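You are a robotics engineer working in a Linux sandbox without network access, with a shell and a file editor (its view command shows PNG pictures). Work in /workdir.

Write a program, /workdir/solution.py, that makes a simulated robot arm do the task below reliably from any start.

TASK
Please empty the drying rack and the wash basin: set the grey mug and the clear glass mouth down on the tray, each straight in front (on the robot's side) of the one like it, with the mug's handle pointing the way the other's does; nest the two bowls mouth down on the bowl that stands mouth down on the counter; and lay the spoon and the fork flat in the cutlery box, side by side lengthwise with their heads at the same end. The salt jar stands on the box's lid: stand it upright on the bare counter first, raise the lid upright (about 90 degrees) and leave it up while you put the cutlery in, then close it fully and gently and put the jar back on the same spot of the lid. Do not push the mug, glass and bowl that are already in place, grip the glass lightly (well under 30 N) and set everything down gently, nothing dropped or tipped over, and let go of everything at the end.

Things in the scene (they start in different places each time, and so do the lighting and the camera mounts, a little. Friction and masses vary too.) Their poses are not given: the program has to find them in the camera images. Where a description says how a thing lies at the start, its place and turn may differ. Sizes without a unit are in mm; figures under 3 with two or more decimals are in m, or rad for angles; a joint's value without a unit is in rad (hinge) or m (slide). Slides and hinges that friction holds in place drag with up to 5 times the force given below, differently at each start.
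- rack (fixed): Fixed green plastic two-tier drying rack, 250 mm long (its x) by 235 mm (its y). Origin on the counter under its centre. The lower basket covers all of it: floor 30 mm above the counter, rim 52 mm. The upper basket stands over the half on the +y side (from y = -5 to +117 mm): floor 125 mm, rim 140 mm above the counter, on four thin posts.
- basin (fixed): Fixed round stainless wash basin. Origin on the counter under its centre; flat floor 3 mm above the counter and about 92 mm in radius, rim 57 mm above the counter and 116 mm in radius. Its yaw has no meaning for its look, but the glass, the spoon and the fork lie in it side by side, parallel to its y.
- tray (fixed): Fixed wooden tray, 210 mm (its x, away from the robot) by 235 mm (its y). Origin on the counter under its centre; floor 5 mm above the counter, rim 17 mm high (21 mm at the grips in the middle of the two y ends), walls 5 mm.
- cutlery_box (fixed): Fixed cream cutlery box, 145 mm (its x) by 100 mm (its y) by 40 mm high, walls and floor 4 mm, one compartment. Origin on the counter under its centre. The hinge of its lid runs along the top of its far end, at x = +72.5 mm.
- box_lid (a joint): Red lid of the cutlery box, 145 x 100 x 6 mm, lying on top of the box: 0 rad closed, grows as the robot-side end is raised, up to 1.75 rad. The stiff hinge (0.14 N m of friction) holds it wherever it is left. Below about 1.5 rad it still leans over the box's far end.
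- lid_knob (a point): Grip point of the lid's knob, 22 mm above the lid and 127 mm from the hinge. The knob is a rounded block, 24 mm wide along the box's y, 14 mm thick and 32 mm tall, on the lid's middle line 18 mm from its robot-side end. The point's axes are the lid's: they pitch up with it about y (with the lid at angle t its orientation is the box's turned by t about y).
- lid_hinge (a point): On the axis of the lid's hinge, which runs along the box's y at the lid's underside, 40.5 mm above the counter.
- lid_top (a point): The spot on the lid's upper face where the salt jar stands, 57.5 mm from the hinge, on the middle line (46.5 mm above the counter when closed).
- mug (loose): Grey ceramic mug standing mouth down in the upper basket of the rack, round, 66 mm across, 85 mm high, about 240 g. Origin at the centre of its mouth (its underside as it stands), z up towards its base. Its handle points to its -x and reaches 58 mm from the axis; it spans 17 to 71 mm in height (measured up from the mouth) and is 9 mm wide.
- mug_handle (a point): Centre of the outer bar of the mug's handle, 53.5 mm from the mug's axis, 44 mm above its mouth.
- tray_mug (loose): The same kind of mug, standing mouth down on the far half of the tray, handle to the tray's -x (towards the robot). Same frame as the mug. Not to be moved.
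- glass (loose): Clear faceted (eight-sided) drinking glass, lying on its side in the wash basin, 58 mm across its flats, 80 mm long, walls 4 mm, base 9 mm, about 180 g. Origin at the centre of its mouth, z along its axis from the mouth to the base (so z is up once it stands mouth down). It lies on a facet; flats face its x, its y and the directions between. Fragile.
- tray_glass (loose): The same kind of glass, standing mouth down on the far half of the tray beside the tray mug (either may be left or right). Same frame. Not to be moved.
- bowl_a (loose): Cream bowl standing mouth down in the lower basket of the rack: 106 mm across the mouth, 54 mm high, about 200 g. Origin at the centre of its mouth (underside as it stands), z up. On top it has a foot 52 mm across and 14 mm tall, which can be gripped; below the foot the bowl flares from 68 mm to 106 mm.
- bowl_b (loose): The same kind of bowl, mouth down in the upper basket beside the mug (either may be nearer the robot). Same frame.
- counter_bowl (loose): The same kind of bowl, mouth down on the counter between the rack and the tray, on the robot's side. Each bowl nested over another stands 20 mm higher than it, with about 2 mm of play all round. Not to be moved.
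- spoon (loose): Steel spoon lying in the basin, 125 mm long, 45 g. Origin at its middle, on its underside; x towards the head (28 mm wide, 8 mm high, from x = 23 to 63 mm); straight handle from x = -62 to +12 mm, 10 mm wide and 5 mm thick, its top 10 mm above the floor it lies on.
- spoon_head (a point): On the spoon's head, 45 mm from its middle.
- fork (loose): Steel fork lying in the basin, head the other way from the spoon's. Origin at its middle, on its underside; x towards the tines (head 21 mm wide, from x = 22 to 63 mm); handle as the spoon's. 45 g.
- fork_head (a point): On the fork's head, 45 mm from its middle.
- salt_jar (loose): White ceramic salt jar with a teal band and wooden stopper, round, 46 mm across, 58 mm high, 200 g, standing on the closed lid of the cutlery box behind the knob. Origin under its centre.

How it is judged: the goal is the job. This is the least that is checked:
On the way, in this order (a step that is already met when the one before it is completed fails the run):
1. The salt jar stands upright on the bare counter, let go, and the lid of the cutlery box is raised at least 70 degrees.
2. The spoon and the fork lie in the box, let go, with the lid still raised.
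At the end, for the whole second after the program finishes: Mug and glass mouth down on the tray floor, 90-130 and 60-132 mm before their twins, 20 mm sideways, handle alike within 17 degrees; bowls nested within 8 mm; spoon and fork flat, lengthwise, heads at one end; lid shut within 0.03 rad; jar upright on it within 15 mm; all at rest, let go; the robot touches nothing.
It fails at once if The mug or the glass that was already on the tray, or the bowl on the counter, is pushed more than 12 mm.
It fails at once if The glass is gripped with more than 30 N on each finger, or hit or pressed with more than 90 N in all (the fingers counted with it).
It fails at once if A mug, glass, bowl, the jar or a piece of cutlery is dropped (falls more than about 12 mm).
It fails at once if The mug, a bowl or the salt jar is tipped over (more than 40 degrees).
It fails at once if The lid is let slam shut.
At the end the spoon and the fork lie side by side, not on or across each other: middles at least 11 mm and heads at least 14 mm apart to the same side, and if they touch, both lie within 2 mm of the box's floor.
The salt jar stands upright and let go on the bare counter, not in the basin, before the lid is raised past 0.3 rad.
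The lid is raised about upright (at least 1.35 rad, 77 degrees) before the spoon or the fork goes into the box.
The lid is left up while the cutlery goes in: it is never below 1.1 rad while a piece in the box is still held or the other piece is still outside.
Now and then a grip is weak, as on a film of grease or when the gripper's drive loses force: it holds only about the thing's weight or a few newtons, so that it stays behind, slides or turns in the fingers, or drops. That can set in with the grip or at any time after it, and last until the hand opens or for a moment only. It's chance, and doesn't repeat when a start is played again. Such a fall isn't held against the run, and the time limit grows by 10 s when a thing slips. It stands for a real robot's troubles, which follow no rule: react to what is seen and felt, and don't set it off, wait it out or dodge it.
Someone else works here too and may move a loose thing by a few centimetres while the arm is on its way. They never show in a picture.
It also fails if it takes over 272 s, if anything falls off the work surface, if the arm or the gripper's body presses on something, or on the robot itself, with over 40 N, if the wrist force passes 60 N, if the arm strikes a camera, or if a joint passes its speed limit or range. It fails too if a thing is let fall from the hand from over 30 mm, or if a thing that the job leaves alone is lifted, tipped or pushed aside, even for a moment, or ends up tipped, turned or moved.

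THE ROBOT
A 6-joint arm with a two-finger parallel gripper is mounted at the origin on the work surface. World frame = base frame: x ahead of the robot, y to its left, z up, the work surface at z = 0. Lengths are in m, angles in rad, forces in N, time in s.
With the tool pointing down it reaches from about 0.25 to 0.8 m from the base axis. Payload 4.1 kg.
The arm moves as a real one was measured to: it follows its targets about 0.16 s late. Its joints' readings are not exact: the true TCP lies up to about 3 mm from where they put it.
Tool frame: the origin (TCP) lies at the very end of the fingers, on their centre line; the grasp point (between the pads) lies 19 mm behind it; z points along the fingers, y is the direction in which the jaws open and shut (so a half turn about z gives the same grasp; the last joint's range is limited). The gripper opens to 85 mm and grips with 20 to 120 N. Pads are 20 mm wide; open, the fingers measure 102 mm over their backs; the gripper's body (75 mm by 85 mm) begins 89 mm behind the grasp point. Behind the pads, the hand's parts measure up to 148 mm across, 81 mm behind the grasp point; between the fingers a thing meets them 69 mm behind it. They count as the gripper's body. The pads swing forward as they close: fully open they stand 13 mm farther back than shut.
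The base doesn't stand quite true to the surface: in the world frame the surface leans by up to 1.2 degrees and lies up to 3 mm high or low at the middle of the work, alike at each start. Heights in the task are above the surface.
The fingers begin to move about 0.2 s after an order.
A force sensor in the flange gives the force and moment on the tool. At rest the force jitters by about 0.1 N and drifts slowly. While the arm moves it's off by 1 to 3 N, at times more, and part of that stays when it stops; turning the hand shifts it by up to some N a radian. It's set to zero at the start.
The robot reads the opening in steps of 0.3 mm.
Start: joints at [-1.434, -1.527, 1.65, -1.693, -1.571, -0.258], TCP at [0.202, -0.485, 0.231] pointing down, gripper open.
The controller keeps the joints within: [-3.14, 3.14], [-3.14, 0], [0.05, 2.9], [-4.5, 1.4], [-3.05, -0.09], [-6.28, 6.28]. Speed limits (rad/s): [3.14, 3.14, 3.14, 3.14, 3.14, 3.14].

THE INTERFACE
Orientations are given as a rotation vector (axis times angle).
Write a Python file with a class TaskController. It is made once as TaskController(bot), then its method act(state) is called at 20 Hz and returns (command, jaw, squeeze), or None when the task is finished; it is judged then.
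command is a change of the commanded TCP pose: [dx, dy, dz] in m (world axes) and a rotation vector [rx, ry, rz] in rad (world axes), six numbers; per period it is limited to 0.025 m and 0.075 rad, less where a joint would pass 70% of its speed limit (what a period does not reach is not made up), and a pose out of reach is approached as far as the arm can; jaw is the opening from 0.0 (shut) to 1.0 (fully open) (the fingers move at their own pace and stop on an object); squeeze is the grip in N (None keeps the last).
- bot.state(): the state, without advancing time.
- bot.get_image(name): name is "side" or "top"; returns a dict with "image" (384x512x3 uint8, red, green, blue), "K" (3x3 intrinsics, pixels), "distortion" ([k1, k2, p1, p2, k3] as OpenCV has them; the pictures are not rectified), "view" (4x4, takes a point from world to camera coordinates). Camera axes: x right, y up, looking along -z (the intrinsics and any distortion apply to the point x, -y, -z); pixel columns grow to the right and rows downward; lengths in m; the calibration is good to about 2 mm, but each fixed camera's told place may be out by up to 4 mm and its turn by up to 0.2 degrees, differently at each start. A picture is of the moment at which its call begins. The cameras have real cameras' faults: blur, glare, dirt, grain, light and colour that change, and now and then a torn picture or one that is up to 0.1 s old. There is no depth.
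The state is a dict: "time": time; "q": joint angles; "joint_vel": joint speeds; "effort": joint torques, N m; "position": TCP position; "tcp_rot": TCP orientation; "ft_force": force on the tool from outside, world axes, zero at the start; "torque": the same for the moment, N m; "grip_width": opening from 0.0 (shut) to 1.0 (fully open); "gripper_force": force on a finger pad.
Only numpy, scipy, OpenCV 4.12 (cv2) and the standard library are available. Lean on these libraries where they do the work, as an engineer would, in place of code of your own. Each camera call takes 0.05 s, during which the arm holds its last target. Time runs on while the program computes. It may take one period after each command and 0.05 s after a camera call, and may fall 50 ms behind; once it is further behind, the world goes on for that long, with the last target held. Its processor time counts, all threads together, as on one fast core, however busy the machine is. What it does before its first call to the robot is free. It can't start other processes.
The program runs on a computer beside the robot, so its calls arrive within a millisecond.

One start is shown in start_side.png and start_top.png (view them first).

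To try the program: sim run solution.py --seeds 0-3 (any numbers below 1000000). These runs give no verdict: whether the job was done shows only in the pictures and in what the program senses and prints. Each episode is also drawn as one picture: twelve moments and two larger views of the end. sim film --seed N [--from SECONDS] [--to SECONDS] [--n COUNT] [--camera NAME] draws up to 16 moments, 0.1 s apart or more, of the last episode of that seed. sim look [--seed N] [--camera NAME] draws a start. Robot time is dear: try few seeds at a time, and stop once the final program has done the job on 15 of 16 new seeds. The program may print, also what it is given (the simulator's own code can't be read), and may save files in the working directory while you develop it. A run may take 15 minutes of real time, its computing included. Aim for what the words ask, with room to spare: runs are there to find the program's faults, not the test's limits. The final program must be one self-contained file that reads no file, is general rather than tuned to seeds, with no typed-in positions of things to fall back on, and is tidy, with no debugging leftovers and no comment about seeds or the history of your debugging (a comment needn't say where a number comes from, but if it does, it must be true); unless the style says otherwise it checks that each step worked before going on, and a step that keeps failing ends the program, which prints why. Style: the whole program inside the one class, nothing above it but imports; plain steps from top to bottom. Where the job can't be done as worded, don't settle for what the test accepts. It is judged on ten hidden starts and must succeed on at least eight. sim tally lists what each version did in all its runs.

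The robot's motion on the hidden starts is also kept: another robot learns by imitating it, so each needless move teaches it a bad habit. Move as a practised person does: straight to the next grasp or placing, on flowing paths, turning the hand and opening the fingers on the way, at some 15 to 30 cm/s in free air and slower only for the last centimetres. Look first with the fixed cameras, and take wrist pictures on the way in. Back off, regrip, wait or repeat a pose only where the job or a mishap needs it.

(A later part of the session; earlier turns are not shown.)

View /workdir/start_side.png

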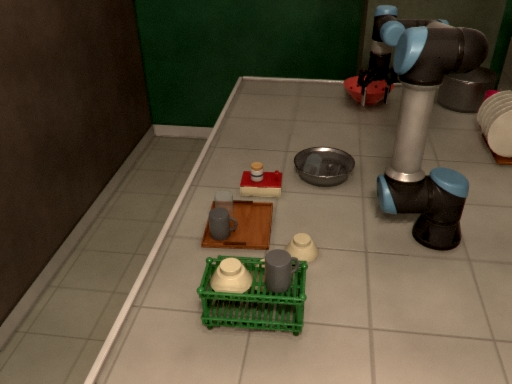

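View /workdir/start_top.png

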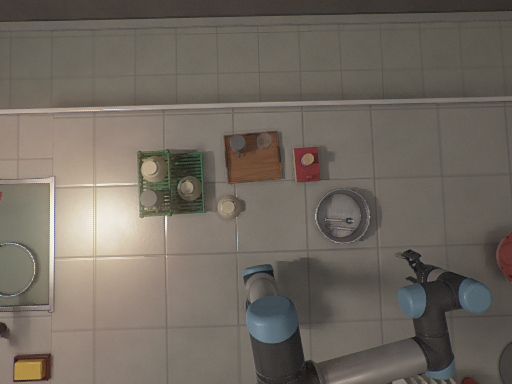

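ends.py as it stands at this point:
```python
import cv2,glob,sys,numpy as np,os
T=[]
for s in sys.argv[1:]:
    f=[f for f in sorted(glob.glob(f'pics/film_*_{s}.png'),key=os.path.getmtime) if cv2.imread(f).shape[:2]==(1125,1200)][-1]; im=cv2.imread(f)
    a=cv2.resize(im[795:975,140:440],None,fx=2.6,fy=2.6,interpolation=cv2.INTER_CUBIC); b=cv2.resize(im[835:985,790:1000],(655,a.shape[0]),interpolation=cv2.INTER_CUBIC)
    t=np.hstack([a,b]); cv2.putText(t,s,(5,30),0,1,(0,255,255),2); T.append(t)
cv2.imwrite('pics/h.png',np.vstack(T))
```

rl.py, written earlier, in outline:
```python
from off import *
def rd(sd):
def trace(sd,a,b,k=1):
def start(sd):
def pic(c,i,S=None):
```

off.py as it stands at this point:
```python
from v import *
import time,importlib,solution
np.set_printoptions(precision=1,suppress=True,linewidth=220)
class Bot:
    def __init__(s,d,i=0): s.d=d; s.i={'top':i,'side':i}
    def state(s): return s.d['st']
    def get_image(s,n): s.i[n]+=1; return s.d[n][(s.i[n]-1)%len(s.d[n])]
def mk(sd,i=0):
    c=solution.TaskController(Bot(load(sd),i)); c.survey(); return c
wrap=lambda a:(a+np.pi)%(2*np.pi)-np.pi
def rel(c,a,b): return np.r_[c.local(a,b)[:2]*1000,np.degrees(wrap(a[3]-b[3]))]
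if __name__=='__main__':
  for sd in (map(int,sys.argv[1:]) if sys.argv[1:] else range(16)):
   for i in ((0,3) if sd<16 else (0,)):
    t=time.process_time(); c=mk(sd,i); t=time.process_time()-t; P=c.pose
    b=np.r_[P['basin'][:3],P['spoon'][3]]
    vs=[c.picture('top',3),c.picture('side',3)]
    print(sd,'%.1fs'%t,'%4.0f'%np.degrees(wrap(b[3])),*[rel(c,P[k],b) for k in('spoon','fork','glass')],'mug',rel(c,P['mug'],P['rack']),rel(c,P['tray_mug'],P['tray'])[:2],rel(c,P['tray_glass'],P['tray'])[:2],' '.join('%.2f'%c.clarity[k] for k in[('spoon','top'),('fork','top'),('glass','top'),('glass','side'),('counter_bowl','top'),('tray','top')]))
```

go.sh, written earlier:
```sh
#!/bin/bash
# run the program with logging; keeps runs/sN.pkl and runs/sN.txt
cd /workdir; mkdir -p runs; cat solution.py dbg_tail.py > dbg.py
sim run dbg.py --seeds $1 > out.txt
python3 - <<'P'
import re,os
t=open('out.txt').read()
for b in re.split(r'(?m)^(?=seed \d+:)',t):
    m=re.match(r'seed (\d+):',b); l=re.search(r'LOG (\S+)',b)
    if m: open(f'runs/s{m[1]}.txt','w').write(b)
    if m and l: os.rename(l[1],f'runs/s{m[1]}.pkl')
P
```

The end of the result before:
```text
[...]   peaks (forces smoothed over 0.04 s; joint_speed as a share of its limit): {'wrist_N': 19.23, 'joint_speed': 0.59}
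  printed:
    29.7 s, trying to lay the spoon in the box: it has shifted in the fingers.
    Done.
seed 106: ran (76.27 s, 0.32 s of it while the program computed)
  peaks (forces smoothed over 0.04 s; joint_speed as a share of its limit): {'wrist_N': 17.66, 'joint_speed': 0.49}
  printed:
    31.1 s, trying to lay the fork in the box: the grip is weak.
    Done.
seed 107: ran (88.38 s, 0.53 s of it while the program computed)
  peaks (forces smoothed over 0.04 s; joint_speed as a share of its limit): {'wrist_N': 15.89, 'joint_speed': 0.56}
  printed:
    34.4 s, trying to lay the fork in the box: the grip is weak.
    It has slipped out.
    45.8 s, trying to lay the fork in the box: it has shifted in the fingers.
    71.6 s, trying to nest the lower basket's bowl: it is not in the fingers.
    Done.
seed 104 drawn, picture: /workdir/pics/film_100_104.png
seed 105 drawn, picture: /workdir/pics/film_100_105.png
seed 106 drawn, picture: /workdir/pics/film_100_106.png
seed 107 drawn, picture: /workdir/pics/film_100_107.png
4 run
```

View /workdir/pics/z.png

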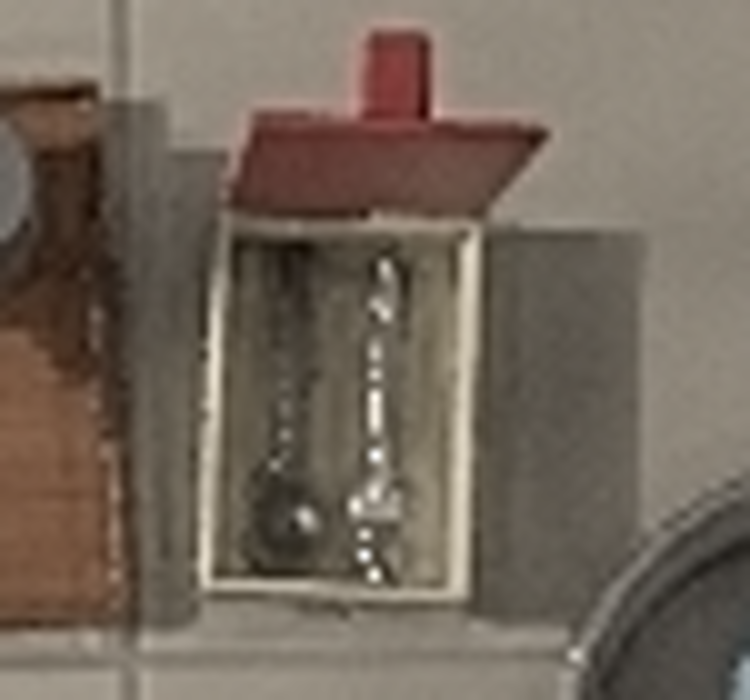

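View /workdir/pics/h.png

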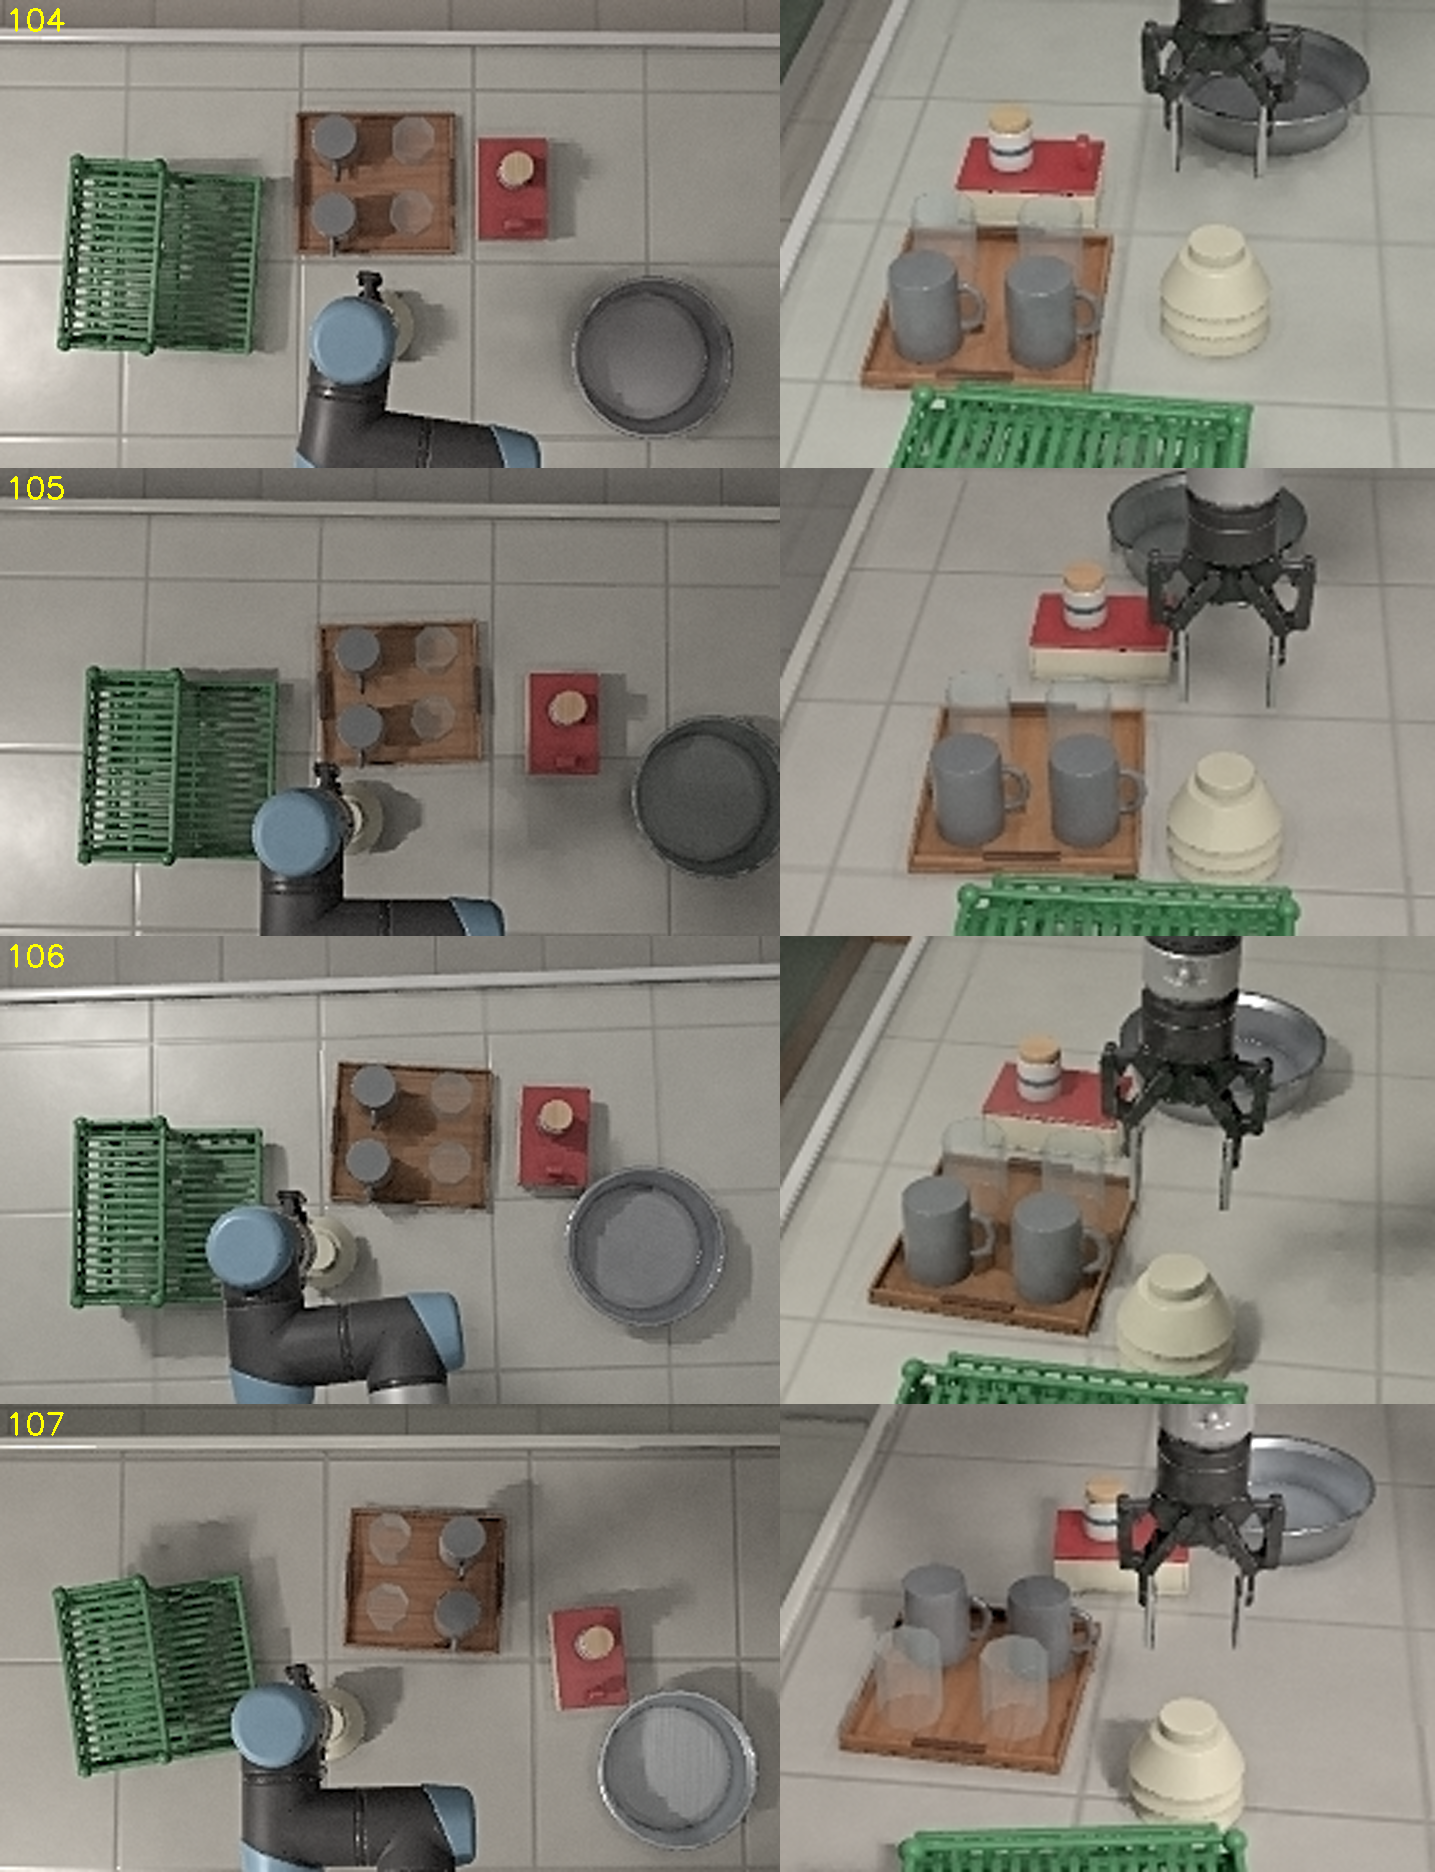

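```bash
cd /workdir && sim run solution.py --seeds 108-111; python3 ends.py 108 109 110 111
```

View /workdir/pics/h.png

```text
seed 108: ran (80.55 s, 0.3 s of it while the program computed)
  peaks (forces smoothed over 0.04 s; joint_speed as a share of its limit): {'wrist_N': 19.08, 'joint_speed': 0.52}
  printed:
    26.9 s, trying to lay the spoon in the box: the grip is weak.
    It has slipped out.
    Done.
seed 109: ran (90.71 s, 0.31 s of it while the program computed)
  peaks (forces smoothed over 0.04 s; joint_speed as a share of its limit): {'wrist_N': 46.84, 'joint_speed': 0.59}
  printed:
    77.9 s, trying to leave everything in its place: the hand has met something.
    86.8 s, trying to leave everything in its place: something had to be put right.
    Done.
seed 110: ran (73.62 s, 0.37 s of it while the program computed)
  peaks (forces smoothed over 0.04 s; joint_speed as a share of its limit): {'wrist_N': 18.08, 'joint_speed': 0.6}
  printed:
    Done.
seed 111: ran (75.26 s, 0.31 s of it while the program computed)
  peaks (forces smoothed over 0.04 s; joint_speed as a share of its limit): {'wrist_N': 14.01, 'joint_speed': 0.56}
  printed:
    Done.
seed 108 drawn, picture: /workdir/pics/film_104_108.png
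seed 109 drawn, picture: /workdir/pics/film_104_109.png
seed 110 drawn, picture: /workdir/pics/film_104_110.png
seed 111 drawn, picture: /workdir/pics/film_104_111.png
4 run
```

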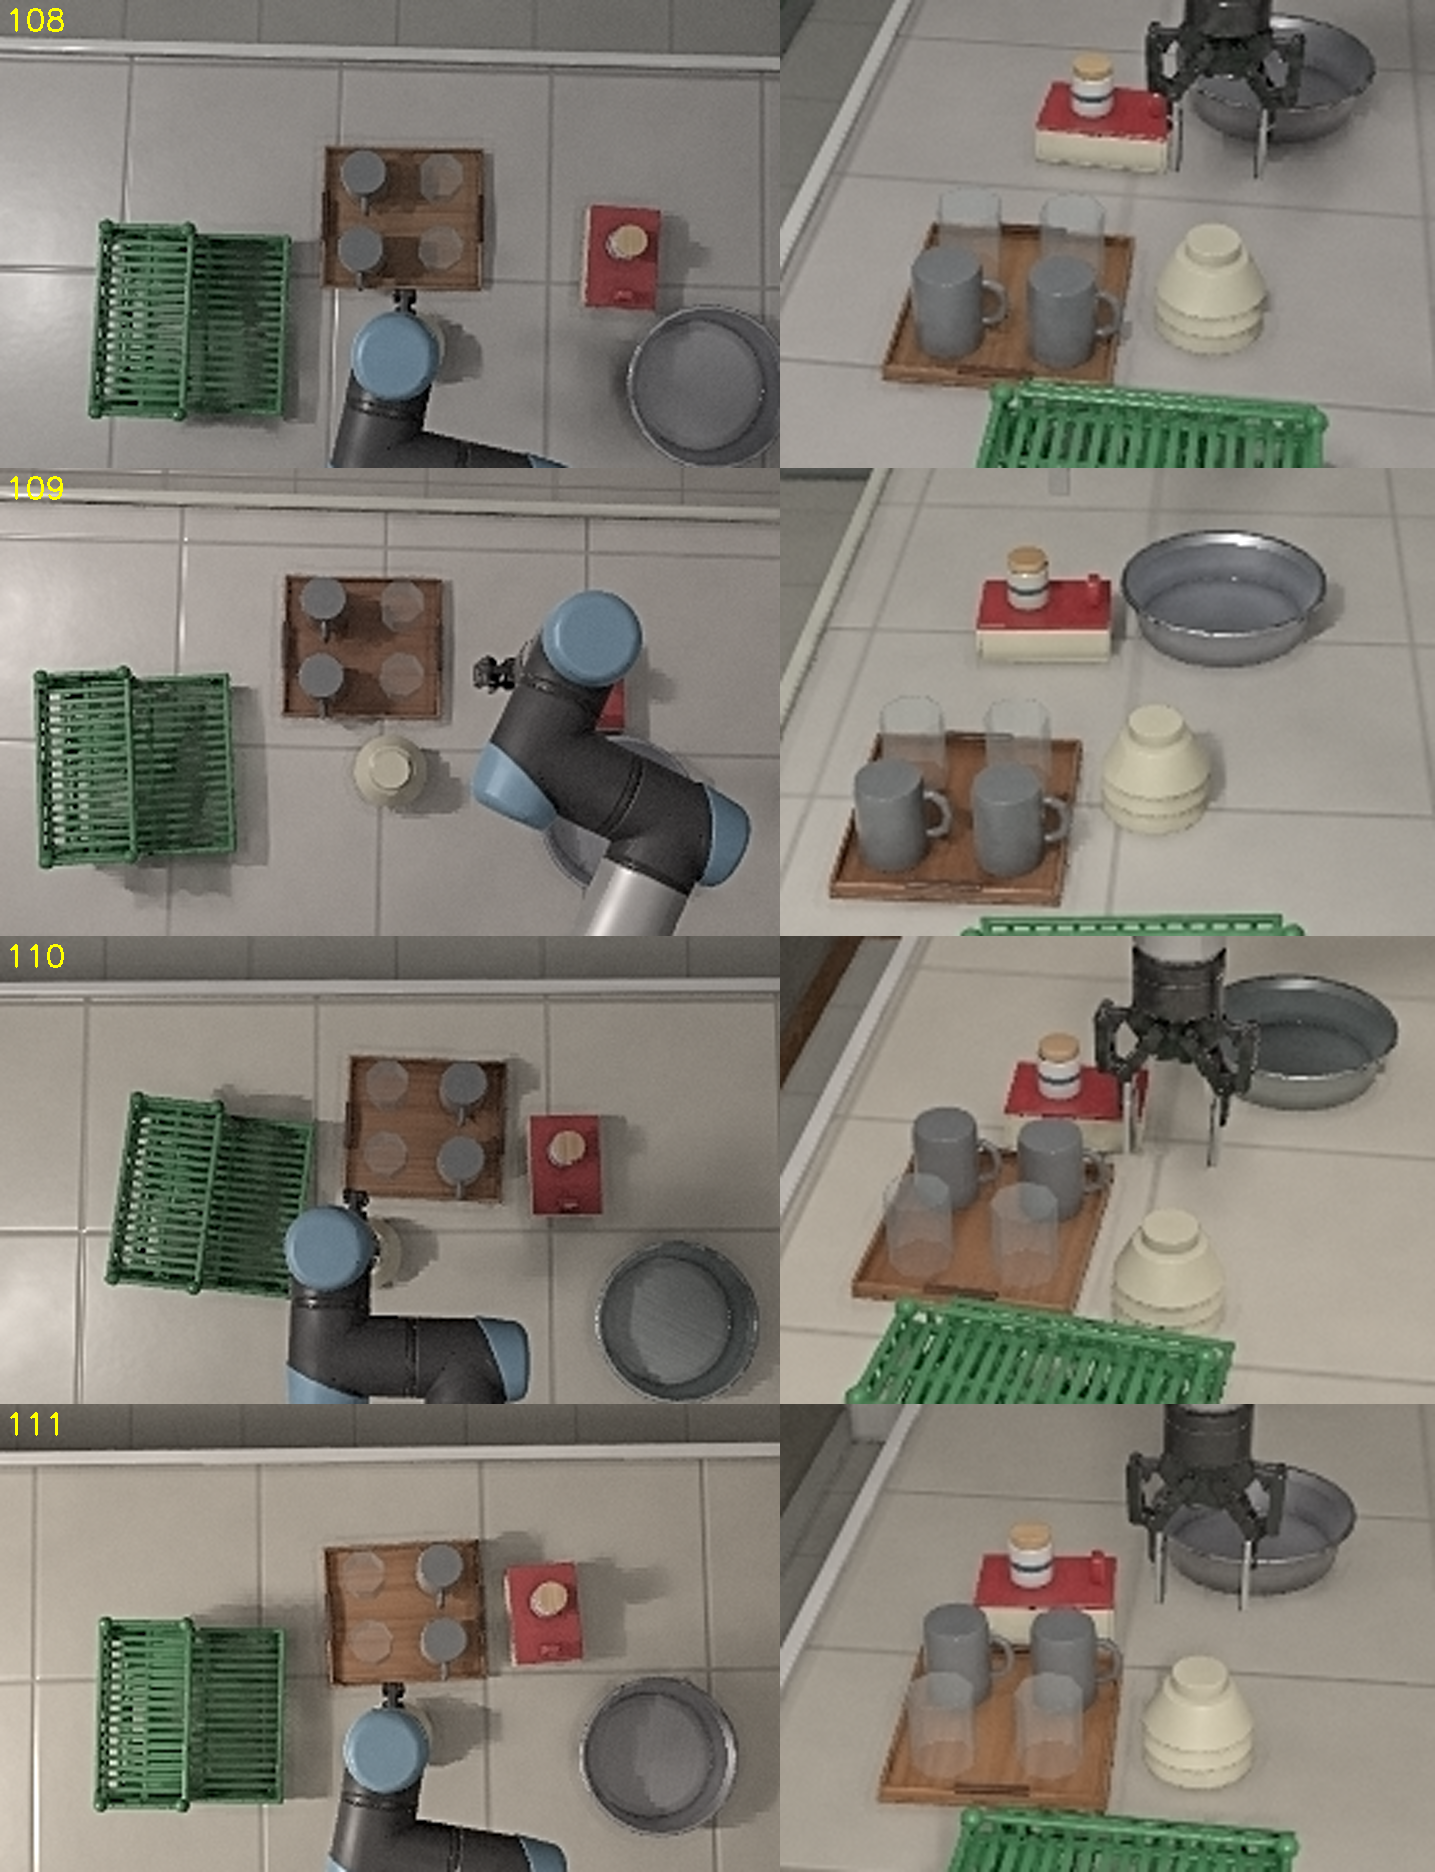

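```bash
cd /workdir && cat > zoom.py <<'E'
import cv2,subprocess,sys,numpy as np
def frames(seed,cam,a,b):
    f=subprocess.run(f'sim film --seed {seed} --from {a} --to {b} --n 2 --camera {cam}',shell=True,capture_output=True,text=True).stdout.split()[-1]
    im=cv2.imread(f); return [im[:,:600],im[:,600:]]
if __name__=='__main__':
    s=sys.argv[1]; ts=sys.argv[2:]; R=[]
    for cam,sl in(('top',np.s_[120:300,150:360]),('side',np.s_[160:340,190:400])):
        R.append(np.hstack([cv2.resize(f[sl],(490,420),interpolation=cv2.INTER_CUBIC) for a,b in zip(ts[::2],ts[1::2]) for f in frames(s,cam,a,b)]))
    cv2.imwrite('pics/z.png',np.vstack(R))
E
python3 zoom.py 109 75 77.9 80.5 84; sim tally | tail -1
```

View /workdir/pics/z.png

```text
version 17, solution.py as it stands: 12 runs, on seeds 100-111; peak wrist force 47 N, highest fall 0 mm, largest shift of a thing to be left alone 0 mm
```

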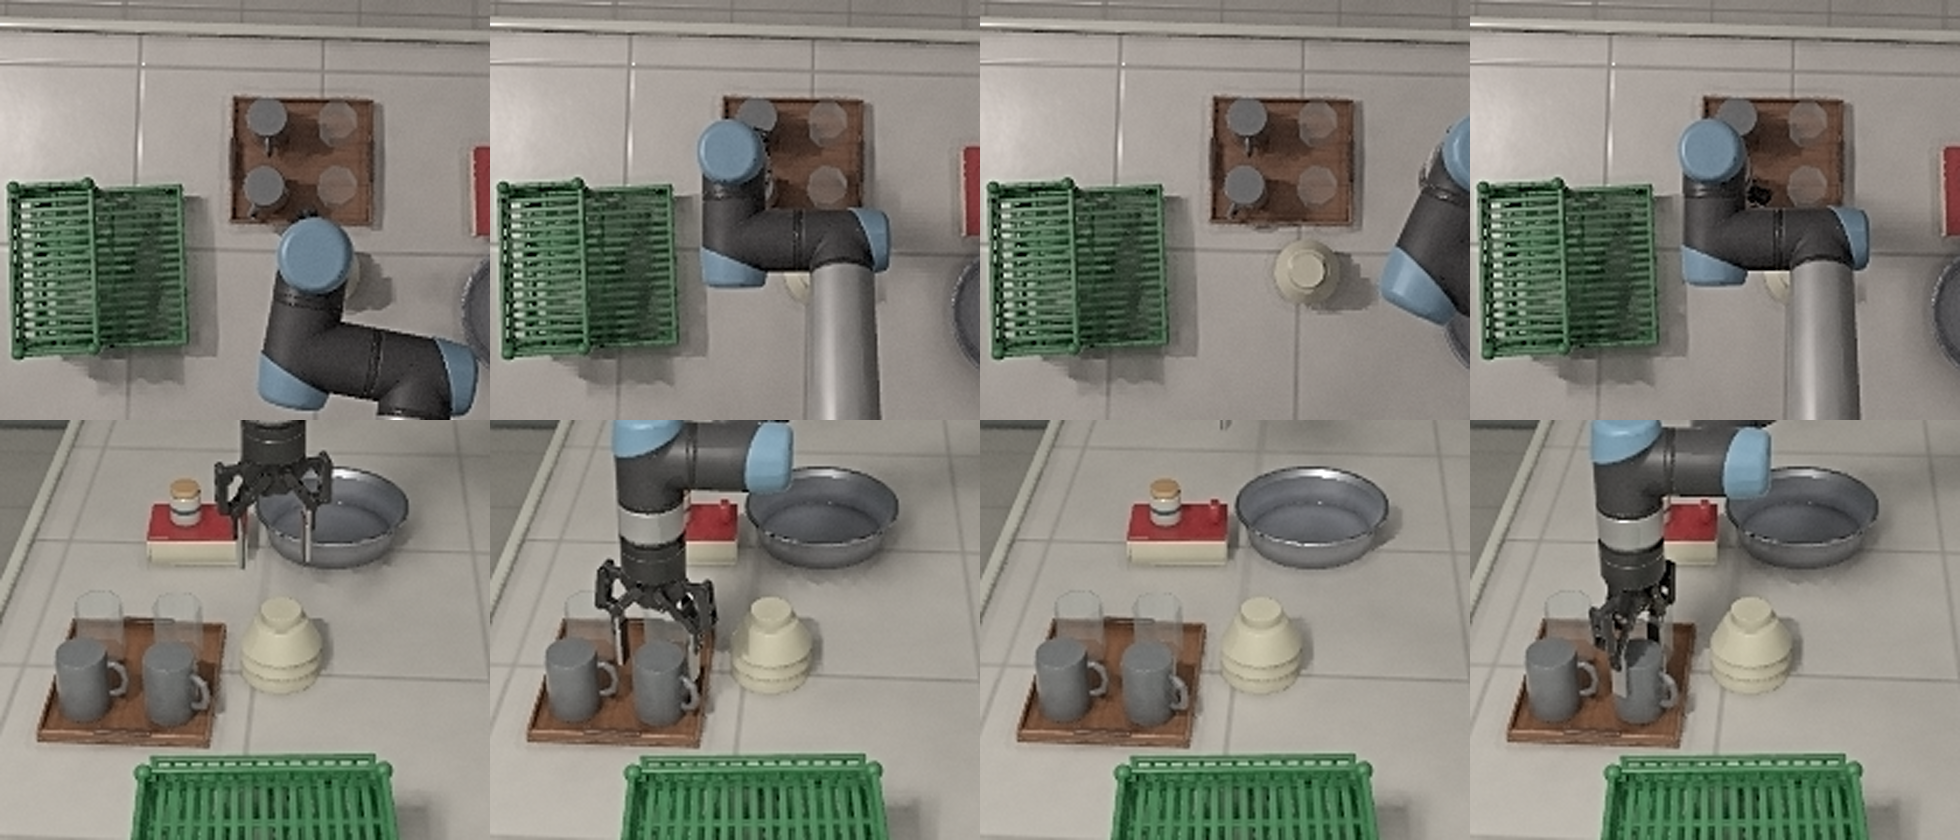

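```bash
cd /workdir && cat cap.py; python3 - <<'E'
from zoom import *
R=[]
for s,a,b in((109,0,54.5),(101,0,57.5)):
    R.append(np.hstack([cv2.resize(f[sl],(480,480),interpolation=cv2.INTER_CUBIC) for cam,sl in(('top',np.s_[160:290,130:260]),('side',np.s_[260:410,230:380])) for f in frames(s,cam,a,b)]))
R.append(np.hstack([cv2.resize(f[130:260,220:350],(480,480),interpolation=cv2.INTER_CUBIC) for s,a,b in((109,61.5,69),(101,71,76.3)) for f in frames(s,'top',a,b)]))
cv2.imwrite('pics/z.png',np.vstack(R))
E
```

View /workdir/pics/z.png

```text
import numpy as np, pickle, os, time
class TaskController:
    def __init__(s,bot):
        s.bot=bot
    def act(s,st):
        d={'st':st,'side':[],'top':[]}
        for i in range(3):
            for c in('side','top'):
                d[c].append(s.bot.get_image(c))
        n='data/c_%d.pkl'%time.time_ns()
        pickle.dump(d,open(n,'wb'))
        print(n)
        return None
```

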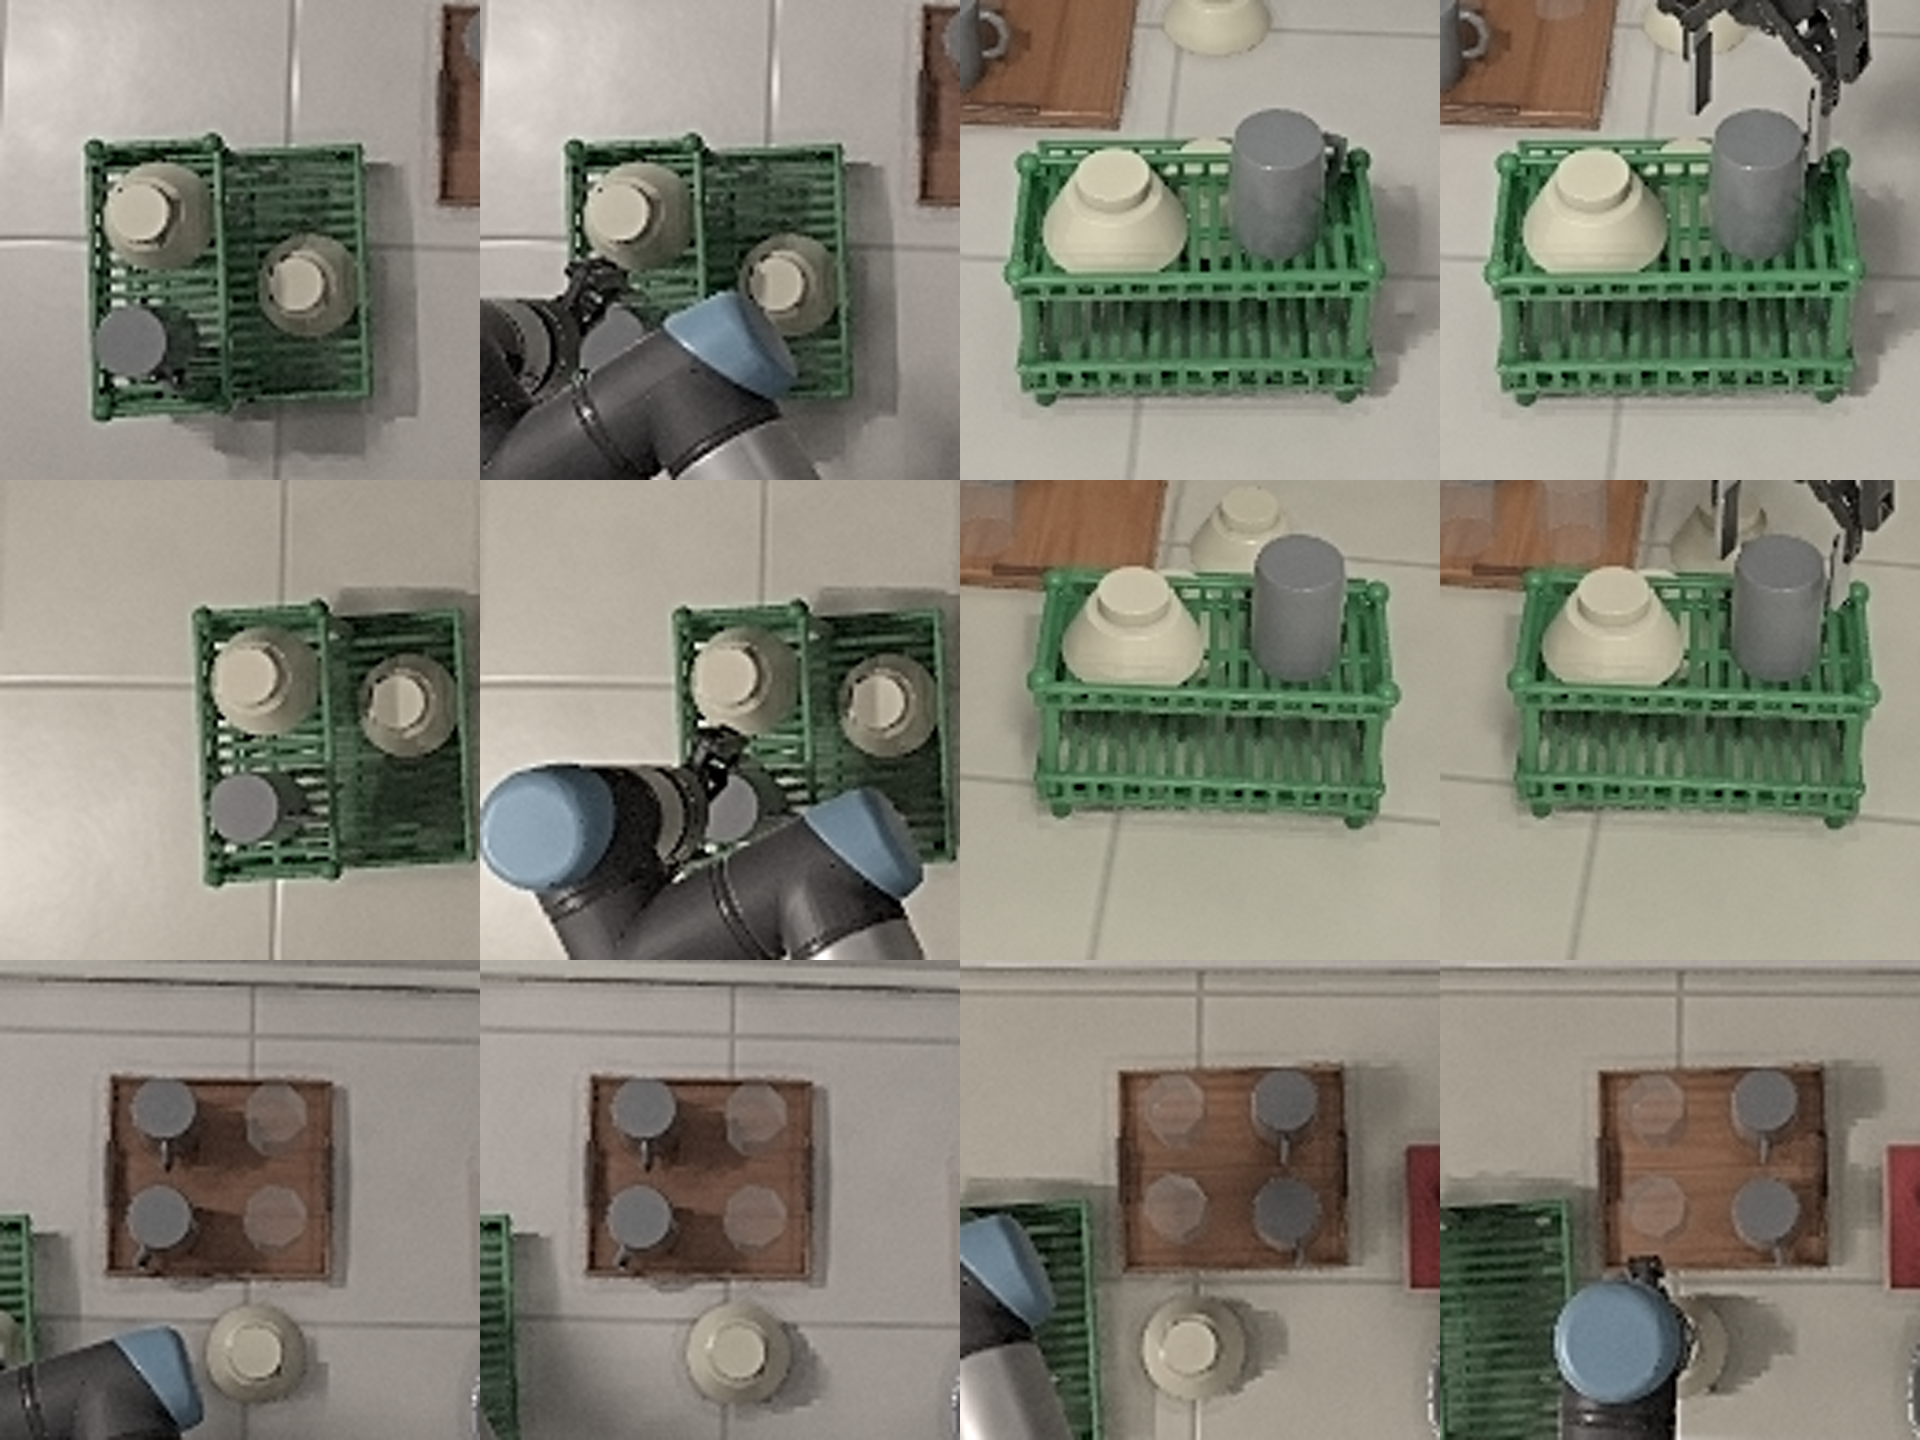

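```bash
cd /workdir && export OPENBLAS_NUM_THREADS=1; for s in 101 109; do f=$(sim run cap.py --seeds $s | grep -o 'data/c_.*pkl'); mv $f data/s$s.pkl; done; ./go.sh 109; cat out.txt
cat > h5.py <<'E'
from rl import *
import glob,re
D=[]
for sd in [5,6,7,8,9,10,11,12,13,15,16,60,61,62,63,109]:
    try: c,I,S=start(sd)
    except Exception as e: print(sd,e); continue
    L=[]
    for i in I:
        if i[0]!='top' or i[1]['time']<45: continue
        s=min(S,key=lambda s:abs(s['time']-i[1]['time']))
        if abs(s['pose']['mug'][2]-.005)>1e-4 or s['held']=='mug': continue
        v=pic(c,i,S); c.held=s['held']
        if c.in_sight('top')['mug']>.95:
            L.append('%.0f(%.2f)'%(lambda r:(np.degrees(r[0]),r[1]))(c.handle_yaw(v,c.pose['mug'],-2.4,2.4,(-1,0,.8))))
            D.append((sd,i[1]['time'],{k:v[k] for k in('name','colour','focal','matrix','gx','gy','clear')},c.pose,c.bias))
    print(sd,*L[::2])
pickle.dump(D[::2],open('runs/mugs.pkl','wb'))
E
python3 h5.py
```

```text
seed 109: ran (86.96 s, 0.26 s of it while the program computed)
  peaks (forces smoothed over 0.04 s; joint_speed as a share of its limit): {'wrist_N': 34.77, 'joint_speed': 0.59}
  printed:
    LOG runs/24236762004.pkl
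    3.5 s, trying to set the glass on the tray: the grip is weak.
    83.0 s, trying to leave everything in its place: something had to be put right.
    Done.
seed 109 drawn, picture: /workdir/pics/film_107_109.png
1 run
5 9(0.18) -5(0.15) -7(0.24) 9(0.14) -7(0.20) -7(0.20)
6 5(0.62) 5(0.55) 5(0.72) 3(0.74) 5(0.69) 49(0.27) 3(0.72)
7 19(0.72) 19(0.72) 19(0.69) -3(0.52) -3(0.51) -3(0.49) -3(0.51) -3(0.56) -3(0.50) -1(0.43) -3(0.51) -3(0.54)
8 -5(0.31) -3(0.41) -3(0.47) -3(0.52) -5(0.62) -3(0.37) -3(0.27) -5(0.46) -3(0.50)
9 3(0.53) 3(0.45) -41(0.33) 3(0.30) 5(0.35) 1(0.45) 3(0.38)
10 -5(0.38) -1(0.44) -3(0.34) -1(0.25) -3(0.33) 1(0.42)
11 -9(0.50) -7(0.66) -11(0.51) -9(0.60) -7(0.57) -7(0.70) -7(0.71)
12 3(0.36) 3(0.28) 41(0.24) 3(0.23) 1(0.41) 1(0.48) 1(0.51) 3(0.47)
13 71(0.29) 131(0.36) 21(0.35) 19(0.54) 133(0.30) 21(0.28) 19(0.39) 63(0.28) 17(0.28) 87(0.32) 21(0.38) 69(0.18) 93(0.28) 3(0.47) 1(0.36)
15 5(0.18) 3(0.32) 3(0.25) 3(0.27) 3(0.19) 3(0.28) 5(0.24) 3(0.17)
16 3(0.76) 5(0.88) 3(0.84) 3(0.85) 1(0.77) 3(0.73) 3(0.74) 5(0.71) 3(0.79) 5(0.68) 5(0.85)
60 -9(0.45) -7(0.30) -7(0.66) -7(0.56) -7(0.59) -7(0.49) -7(0.62) -7(0.59) -7(0.60)
61 1(0.64) 1(0.49) -1(0.57) 1(0.75) -1(0.53) -1(0.48) 3(0.75) 3(0.77) 1(0.78) 1(0.53) 3(0.77)
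62 -1(0.41) -1(0.63) 1(0.41) 1(0.41) 1(0.33) 1(0.43) 3(0.43) 1(0.56) 1(0.45) 1(0.50)
63 -1(0.38) -1(0.41) -1(0.41) -1(0.43) -1(0.42) -1(0.43) -1(0.41) -1(0.46)
109 -103(0.20) -29(0.20) -107(0.21) -29(0.24) -29(0.28) -107(0.16) -29(0.20) -31(0.21) -105(0.24) 1(0.39) -1(0.36) -1(0.32)
```

```bash
cd /workdir && export OPENBLAS_NUM_THREADS=1; cat > h6.py <<'E'
from off import *
D=pickle.load(open('runs/mugs.pkl','rb')); c=mk(0)
def above(c,v,m,lo,hi,tint,off=5,d=.011,k=.5,ce=None):
    ce=c.fit([v],'mug',m,.003,step=.003)[0]
    body=cv2.convexHull(c.pixels(v,c.placed(c.ring(33,0,85),ce)))
    t=cv2.log(v['colour']+off)@np.float32(tint)
    bar=c.grid((-.04,-.044,-.048,-.052,-.055),[0],(.03,.045,.06)); yaws=np.arange(lo,hi,.035); s=[]
    for y in yaws:
        px=np.float32([c.pixels(v,c.placed(bar+[0,e,0],np.r_[ce[:3],y])) for e in(-d,0,d)])
        l,on,r=cv2.remap(t,px,None,cv2.INTER_LINEAR)
        sh=np.array([cv2.pointPolygonTest(body,tuple(p),True)<-1 for p in px[1]])
        s.append(np.sum((on-(l+r)/2-k*abs(l-r))*sh)/max(sh.sum(),5))
    s=np.convolve(s,[.25,.5,.25],'same'); far=abs(yaws-yaws[s.argmax()])>.4
    return np.degrees(yaws[s.argmax()]),s.max(),s[far].max()
if __name__=='__main__':
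 for kw in(dict(tint=(-1,0,1),k=.3),dict(tint=(-1,0,1),k=.15,d=.013),dict(tint=(-1,.5,.5),k=.3,off=1)):
  print(kw); R={}
  for sd,t,v,P,b in D:
    c.bias=b; c.pose=P; r=above(c,v,P['mug'],-2.4,2.4,**kw); R.setdefault(sd,[]).append('%.0f(%.0f/%.0f)'%(r[0],r[1]*100,r[2]*100))
  for k,l in R.items(): print(k,*l)
E
python3 h6.py
```

```text
{'tint': (-1, 0, 1), 'k': 0.3}
5 -5(11/2) -5(14/2) -7(18/3) -5(12/3) -7(17/2) -7(18/3)
6 5(45/13) 5(41/24) 5(56/18) 3(66/13) 5(55/15) 47(44/23) 3(62/12)
7 19(48/13) 19(48/10) 17(48/8) -3(34/6) -3(33/11) -3(34/10) -5(33/11) -3(36/2) -3(35/6) -1(34/6) -3(34/7) -3(36/7)
8 -3(41/3) -5(36/3) -3(29/4) -3(43/4) -3(35/3) -5(29/2) -3(43/6) -3(41/4)
9 3(36/18) 3(35/13) 5(20/17) -1(28/12) 5(26/13) 1(30/26) 1(26/13)
10 -5(25/5) -1(35/3) -3(32/4) -3(24/6) -3(30/5) -1(35/5)
11 -9(26/4) -7(42/4) -9(28/3) -9(32/4) -7(34/4) -7(45/5) -7(45/3)
12 1(38/3) -1(31/7) 3(42/8) 3(38/6) 1(35/10) 3(41/9) 1(40/6)
13 21(22/11) 21(15/11) 21(31/22) 19(30/6) 19(19/15) 21(24/13) 17(31/14) 87(14/12) 17(27/6) 19(28/11) 21(37/8) -63(18/15) 11(18/11) 3(26/14) 1(21/14)
15 3(25/5) 3(25/5) 3(28/6) 3(27/4) 3(22/3) 3(26/4) 3(26/3) 3(22/3)
16 3(51/9) 3(50/10) 3(49/9) 3(58/26) 3(72/23) 5(62/14) 1(58/13) 5(48/22) 3(55/8) 1(52/16) 5(55/10)
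60 -7(27/5) -7(25/6) -7(28/5) -9(26/3) -7(32/2) -7(24/2) -7(25/3) -7(27/5) -7(26/4)
61 -1(39/4) 1(35/3) 1(47/4) 1(33/5) 1(42/4) 1(36/3) 1(58/3) 3(56/5) 1(38/2) 3(56/6) 1(54/3)
62 -1(32/3) -1(27/2) -1(34/2) -1(45/2) -1(44/4) 1(36/3) -1(34/3) 1(35/3) -1(29/2) 1(38/2)
63 -1(31/5) -1(33/6) -3(33/4) -1(34/5) -1(32/4) -3(34/4) -3(32/2)
109 -29(31/3) -29(35/4) -29(29/5) -29(32/5) -29(35/4) -29(28/6) -29(30/5) -29(32/6) -29(32/3) -1(28/4) -1(28/4) -1(26/2)
{'tint': (-1, 0, 1), 'k': 0.15, 'd': 0.013}
5 -5(16/3) -5(19/4) -7(22/6) -5(17/4) -7(21/5) -7(22/6)
6 5(50/12) 5(46/33) 5(62/18) 3(69/14) 3(57/16) 47(41/27) 3(66/15)
7 19(46/14) 19(45/12) 19(45/11) -3(36/7) -3(34/13) -3(34/13) -5(34/13) -3(36/4) -5(36/10) -1(36/7) -5(35/10) -3(37/8)
8 -3(42/4) -5(38/5) -3(32/5) -3(45/5) -3(37/6) -5(31/2) -5(45/6) -3(44/4)
9 3(38/23) 3(40/18) 7(30/17) -3(34/18) 5(35/13) 1(35/31) 3(28/15)
10 -3(28/5) -1(36/5) -3(33/4) -3(25/4) -3(32/5) 1(36/5)
11 -9(28/5) -7(42/6) -9(27/3) -9(32/5) -7(35/5) -7(45/6) -7(44/5)
12 3(38/6) -3(30/7) 3(47/8) 3(44/8) 3(41/10) 3(49/9) 3(44/8)
13 23(24/12) 21(16/16) 21(36/27) 17(28/7) 19(24/15) 21(29/15) 17(30/13) 63(16/15) 17(31/15) 19(36/13) 21(34/15) -61(22/22) 13(27/11) 1(26/12) -1(28/21)
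15 3(30/5) 3(29/6) 3(31/7) 3(31/5) 7(28/5) 3(30/5) 1(28/5) 3(27/4)
16 3(53/13) 3(53/19) 3(55/16) 3(62/23) 3(75/28) 5(71/18) 3(52/11) 5(55/24) 3(55/14) 1(56/16) 5(54/16)
60 -7(28/6) -7(26/7) -9(29/5) -9(28/5) -7(33/3) -7(24/3) -7(26/3) -7(28/6) -7(27/4)
61 -1(40/4) 1(35/4) 1(47/5) 1(34/5) 1(40/4) 1(38/4) 1(56/5) 3(55/5) 1(39/3) 3(55/6) 1(53/4)
62 -1(37/5) -1(33/2) 1(38/3) -1(48/3) 1(48/5) 1(39/4) -1(38/3) 1(38/3) -1(35/2) 1(42/3)
63 -3(39/4) -1(41/6) -3(38/5) -1(40/5) -1(39/5) -3(41/4) -3(37/3)
109 -29(35/5) -29(40/5) -29(34/7) -29(36/7) -29(40/3) -29(33/6) -29(35/7) -31(37/8) -29(36/5) -1(31/5) -1(31/5) -1(29/3)
{'tint': (-1, 0.5, 0.5), 'k': 0.3, 'off': 1}
5 -7(11/3) -5(14/2) -7(18/3) -5(11/3) -7(17/2) -7(18/3)
6 3(39/9) 5(36/9) 5(45/15) 3(55/7) 5(50/13) 47(27/26) 3(51/11)
7 19(38/12) 17(38/10) 17(39/8) -5(30/6) -5(28/10) -5(29/9) -5(29/10) -3(30/3) -5(31/7) -3(31/6) -5(30/6) -3(31/7)
8 -3(34/2) -5(30/3) -3(25/2) -3(37/4) -3(31/3) -5(25/2) -3(36/4) -3(34/3)
9 3(31/12) 3(33/7) 5(17/11) -1(23/10) 5(24/12) 1(24/13) 3(24/7)
10 -5(20/4) -3(27/2) -3(26/3) -5(20/4) -3(24/3) -1(28/2)
11 -7(22/3) -7(33/3) -9(22/2) -9(25/4) -7(28/3) -7(35/3) -7(36/2)
12 1(35/3) -1(29/3) 3(37/3) 3(33/4) 1(28/6) 3(34/5) 1(34/4)
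13 23(21/10) 129(11/11) 21(28/15) 17(21/5) 19(22/7) 19(27/11) 17(27/8) 63(8/8) 17(20/6) 19(25/10) 21(33/6) 21(15/11) 13(12/7) 1(23/11) -1(20/10)
15 1(23/4) 3(25/4) 3(27/4) 3(25/4) 1(22/3) 1(25/3) 1(26/2) 1(20/3)
16 3(45/7) 3(42/7) 3(42/11) 3(47/12) 3(59/19) 5(52/12) 1(45/13) 5(48/10) 3(44/6) 1(45/12) 5(47/13)
60 -7(24/1) -7(21/5) -9(25/2) -9(23/2) -7(27/2) -7(21/2) -7(21/1) -7(23/4) -9(23/2)
61 -1(30/2) 1(31/3) 1(38/2) 1(28/3) 1(36/2) 1(26/3) 1(46/3) 3(45/4) 1(33/2) 3(45/3) 1(44/3)
62 -1(28/3) -3(28/2) -1(32/2) -1(38/2) -1(39/3) 1(32/3) -1(31/3) -1(32/3) -1(28/1) 1(33/2)
63 -1(29/4) -1(31/4) -3(28/3) -1(31/3) -1(29/3) -3(31/3) -3(28/1)
109 -31(25/4) -29(29/3) -29(24/2) -29(28/3) -29(29/2) -29(24/4) -31(25/4) -31(26/5) -29(26/3) -1(25/2) -1(26/3) -1(23/1)
```

```bash
cd /workdir && export OPENBLAS_NUM_THREADS=1; cat > h7.py <<'E'
from h6 import *
tr={12:51,16:30,18:22,22:46,44:37,47:31,49:47,50:45,23:21,26:24,37:70,5:65,9:65,13:65,20:65,27:65,28:65,53:65,101:82,109:36,0:25,7:25,8:23,31:35,34:21,40:15}
for sd,t in tr.items():
    c=mk(sd); m=c.pose['mug']; r=c.handle_yaw(c.backdrop['side'],m,.3,1.2)
    print(sd,t,'side %.0f %.2f |'%(np.degrees(r[0]),r[1]),*['%.0f(%.0f/%.0f)'%(r[0],r[1]*100,r[2]*100) for kw in(dict(tint=(1,-2,1),k=.3),dict(tint=(1,-2,1),k=0,d=.014),dict(tint=(1,-2,1),k=.3,off=20,d=.014),dict(tint=(1,-1.3,.3),k=.3,d=.016),dict(tint=(1,-2,1),k=0,d=.02)) for r in [above(c,c.backdrop['top'],m,.2,1.6,**kw)]])
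c=mk(109); v=c.backdrop['side']; m=c.pose['mug'].copy(); m[3]=.63
arc = np.linspace(-1.1, 1.2, 15); bar = np.c_[-0.033 - 0.0205 * np.cos(arc) ** 0.8, 0 * arc, 0.044 + 0.0235 * np.sin(arc)]
print(np.c_[tuple(cv2.remap(v['colour'],c.pixels(v,c.placed(bar+[d,0,0],m))[None],None,1)[0] for d in (.04,0,-.008))])
E
python3 h7.py
```

```text
12 51 side 51 0.15 | 58(11/6) 58(18/9) 58(8/4) 60(7/7) 72(18/-0)
16 30 side 25 0.32 | 28(19/15) 32(33/18) 32(23/10) 30(24/11) 30(40/21)
18 22 side 19 0.77 | 62(19/17) 19(38/25) 19(23/17) 19(21/14) 19(48/46)
22 46 side 45 0.85 | 46(62/-3) 46(70/5) 46(56/-2) 46(45/7) 46(64/26)
44 37 side 37 0.80 | 64(37/28) 38(37/30) 38(29/20) 38(23/8) 36(31/25)
47 31 side 29 0.94 | 70(12/7) 40(21/19) 38(12/9) 34(12/9) 36(27/22)
49 47 side 49 0.03 | 76(38/21) 76(46/31) 76(24/12) 74(21/2) 68(55/-7)
50 45 side 47 0.23 | 66(14/4) 44(22/12) 44(9/6) 70(21/11) 68(29/29)
23 21 side 19 0.80 | 44(19/7) 13(20/18) 66(12/12) 15(11/7) 62(30/25)
26 24 side 25 0.89 | 62(15/12) 21(37/16) 21(21/8) 21(24/9) 21(50/24)
37 70 side 57 0.03 | 60(21/0) 62(36/3) 62(22/2) 62(25/0) 62(45/18)
5 65 side 57 0.00 | 58(20/16) 62(21/16) 64(10/8) 64(13/7) 88(42/16)
9 65 side 17 0.02 | 80(21/12) 76(32/27) 76(17/15) 36(15/10) 82(33/30)
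13 65 side 17 0.08 | 82(15/9) 82(27/17) 82(17/9) 54(10/8) 90(27/15)
20 65 side 53 0.00 | 66(25/-2) 70(38/1) 70(27/-2) 68(27/-3) 66(62/-5)
27 65 side 63 0.00 | 76(34/18) 76(38/25) 76(30/19) 74(25/16) 74(35/17)
28 65 side 57 0.00 | 76(29/8) 78(45/2) 78(24/-2) 76(24/-2) 76(42/6)
53 65 side 57 0.01 | 60(24/18) 88(35/23) 88(28/19) 86(16/12) 80(24/10)
101 82 side 53 0.00 | 80(14/12) 82(27/7) 82(10/1) 90(1/1) 82(20/3)
109 36 side 49 0.05 | 62(18/11) 40(28/14) 40(18/9) 38(15/6) 38(31/18)
0 25 side 25 0.95 | 28(12/4) 28(23/15) 30(13/9) 28(13/6) 28(31/18)
7 25 side 23 0.90 | 21(19/10) 21(45/11) 21(28/2) 21(27/1) 19(55/32)
8 23 side 23 0.78 | 23(25/17) 23(41/20) 23(28/15) 21(25/11) 76(47/45)
31 35 side 31 0.78 | 36(54/9) 36(57/10) 36(43/7) 36(34/-0) 34(52/21)
34 21 side 19 0.91 | 21(33/5) 21(63/8) 21(42/2) 21(34/3) 19(77/10)
40 15 side 19 0.95 | 15(45/22) 15(59/17) 15(47/9) 15(38/7) 15(56/39)
[[ 83.   68.1  64.   15.9   0.2   0.2  25.6   3.4   0. ]
 [ 79.9  66.7  61.5  11.2   0.    0.   26.2  10.3   2.8]
 [ 79.7  64.7  60.3  19.2   0.8   0.   36.9  27.8   9.2]
 [ 78.1  64.1  58.9  28.1   7.8   1.7  47.1  41.3  19.5]
 [ 78.   62.9  57.2  32.7  12.9   4.4  33.3  22.3   6.1]
 [ 78.2  62.1  57.   35.1  14.2   5.5  32.   19.4   3.6]
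 [ 79.3  62.4  57.   40.6  18.1  11.   65.5  54.9  33.7]
 [ 81.7  64.8  60.2  45.   23.1  14.4 124.6 111.4  90.5]
 [ 89.1  72.2  67.1  49.6  28.3  18.8 137.3 120.   99.1]
 [102.5  85.5  80.6  51.8  30.2  20.3 136.  116.8  96.3]
 [101.3  84.   79.5  59.4  35.6  27.4 139.  118.7  99.3]
 [101.9  84.   79.6  66.4  42.2  34.8 150.9 128.2 109.7]
 [103.5  85.2  80.9  75.7  50.8  44.1 153.8 129.2 112.8]
 [104.8  86.4  81.8  76.9  53.1  45.4 159.  133.3 118.1]
 [104.4  86.4  81.2  77.7  54.5  47.6 154.8 128.2 115.4]]
```

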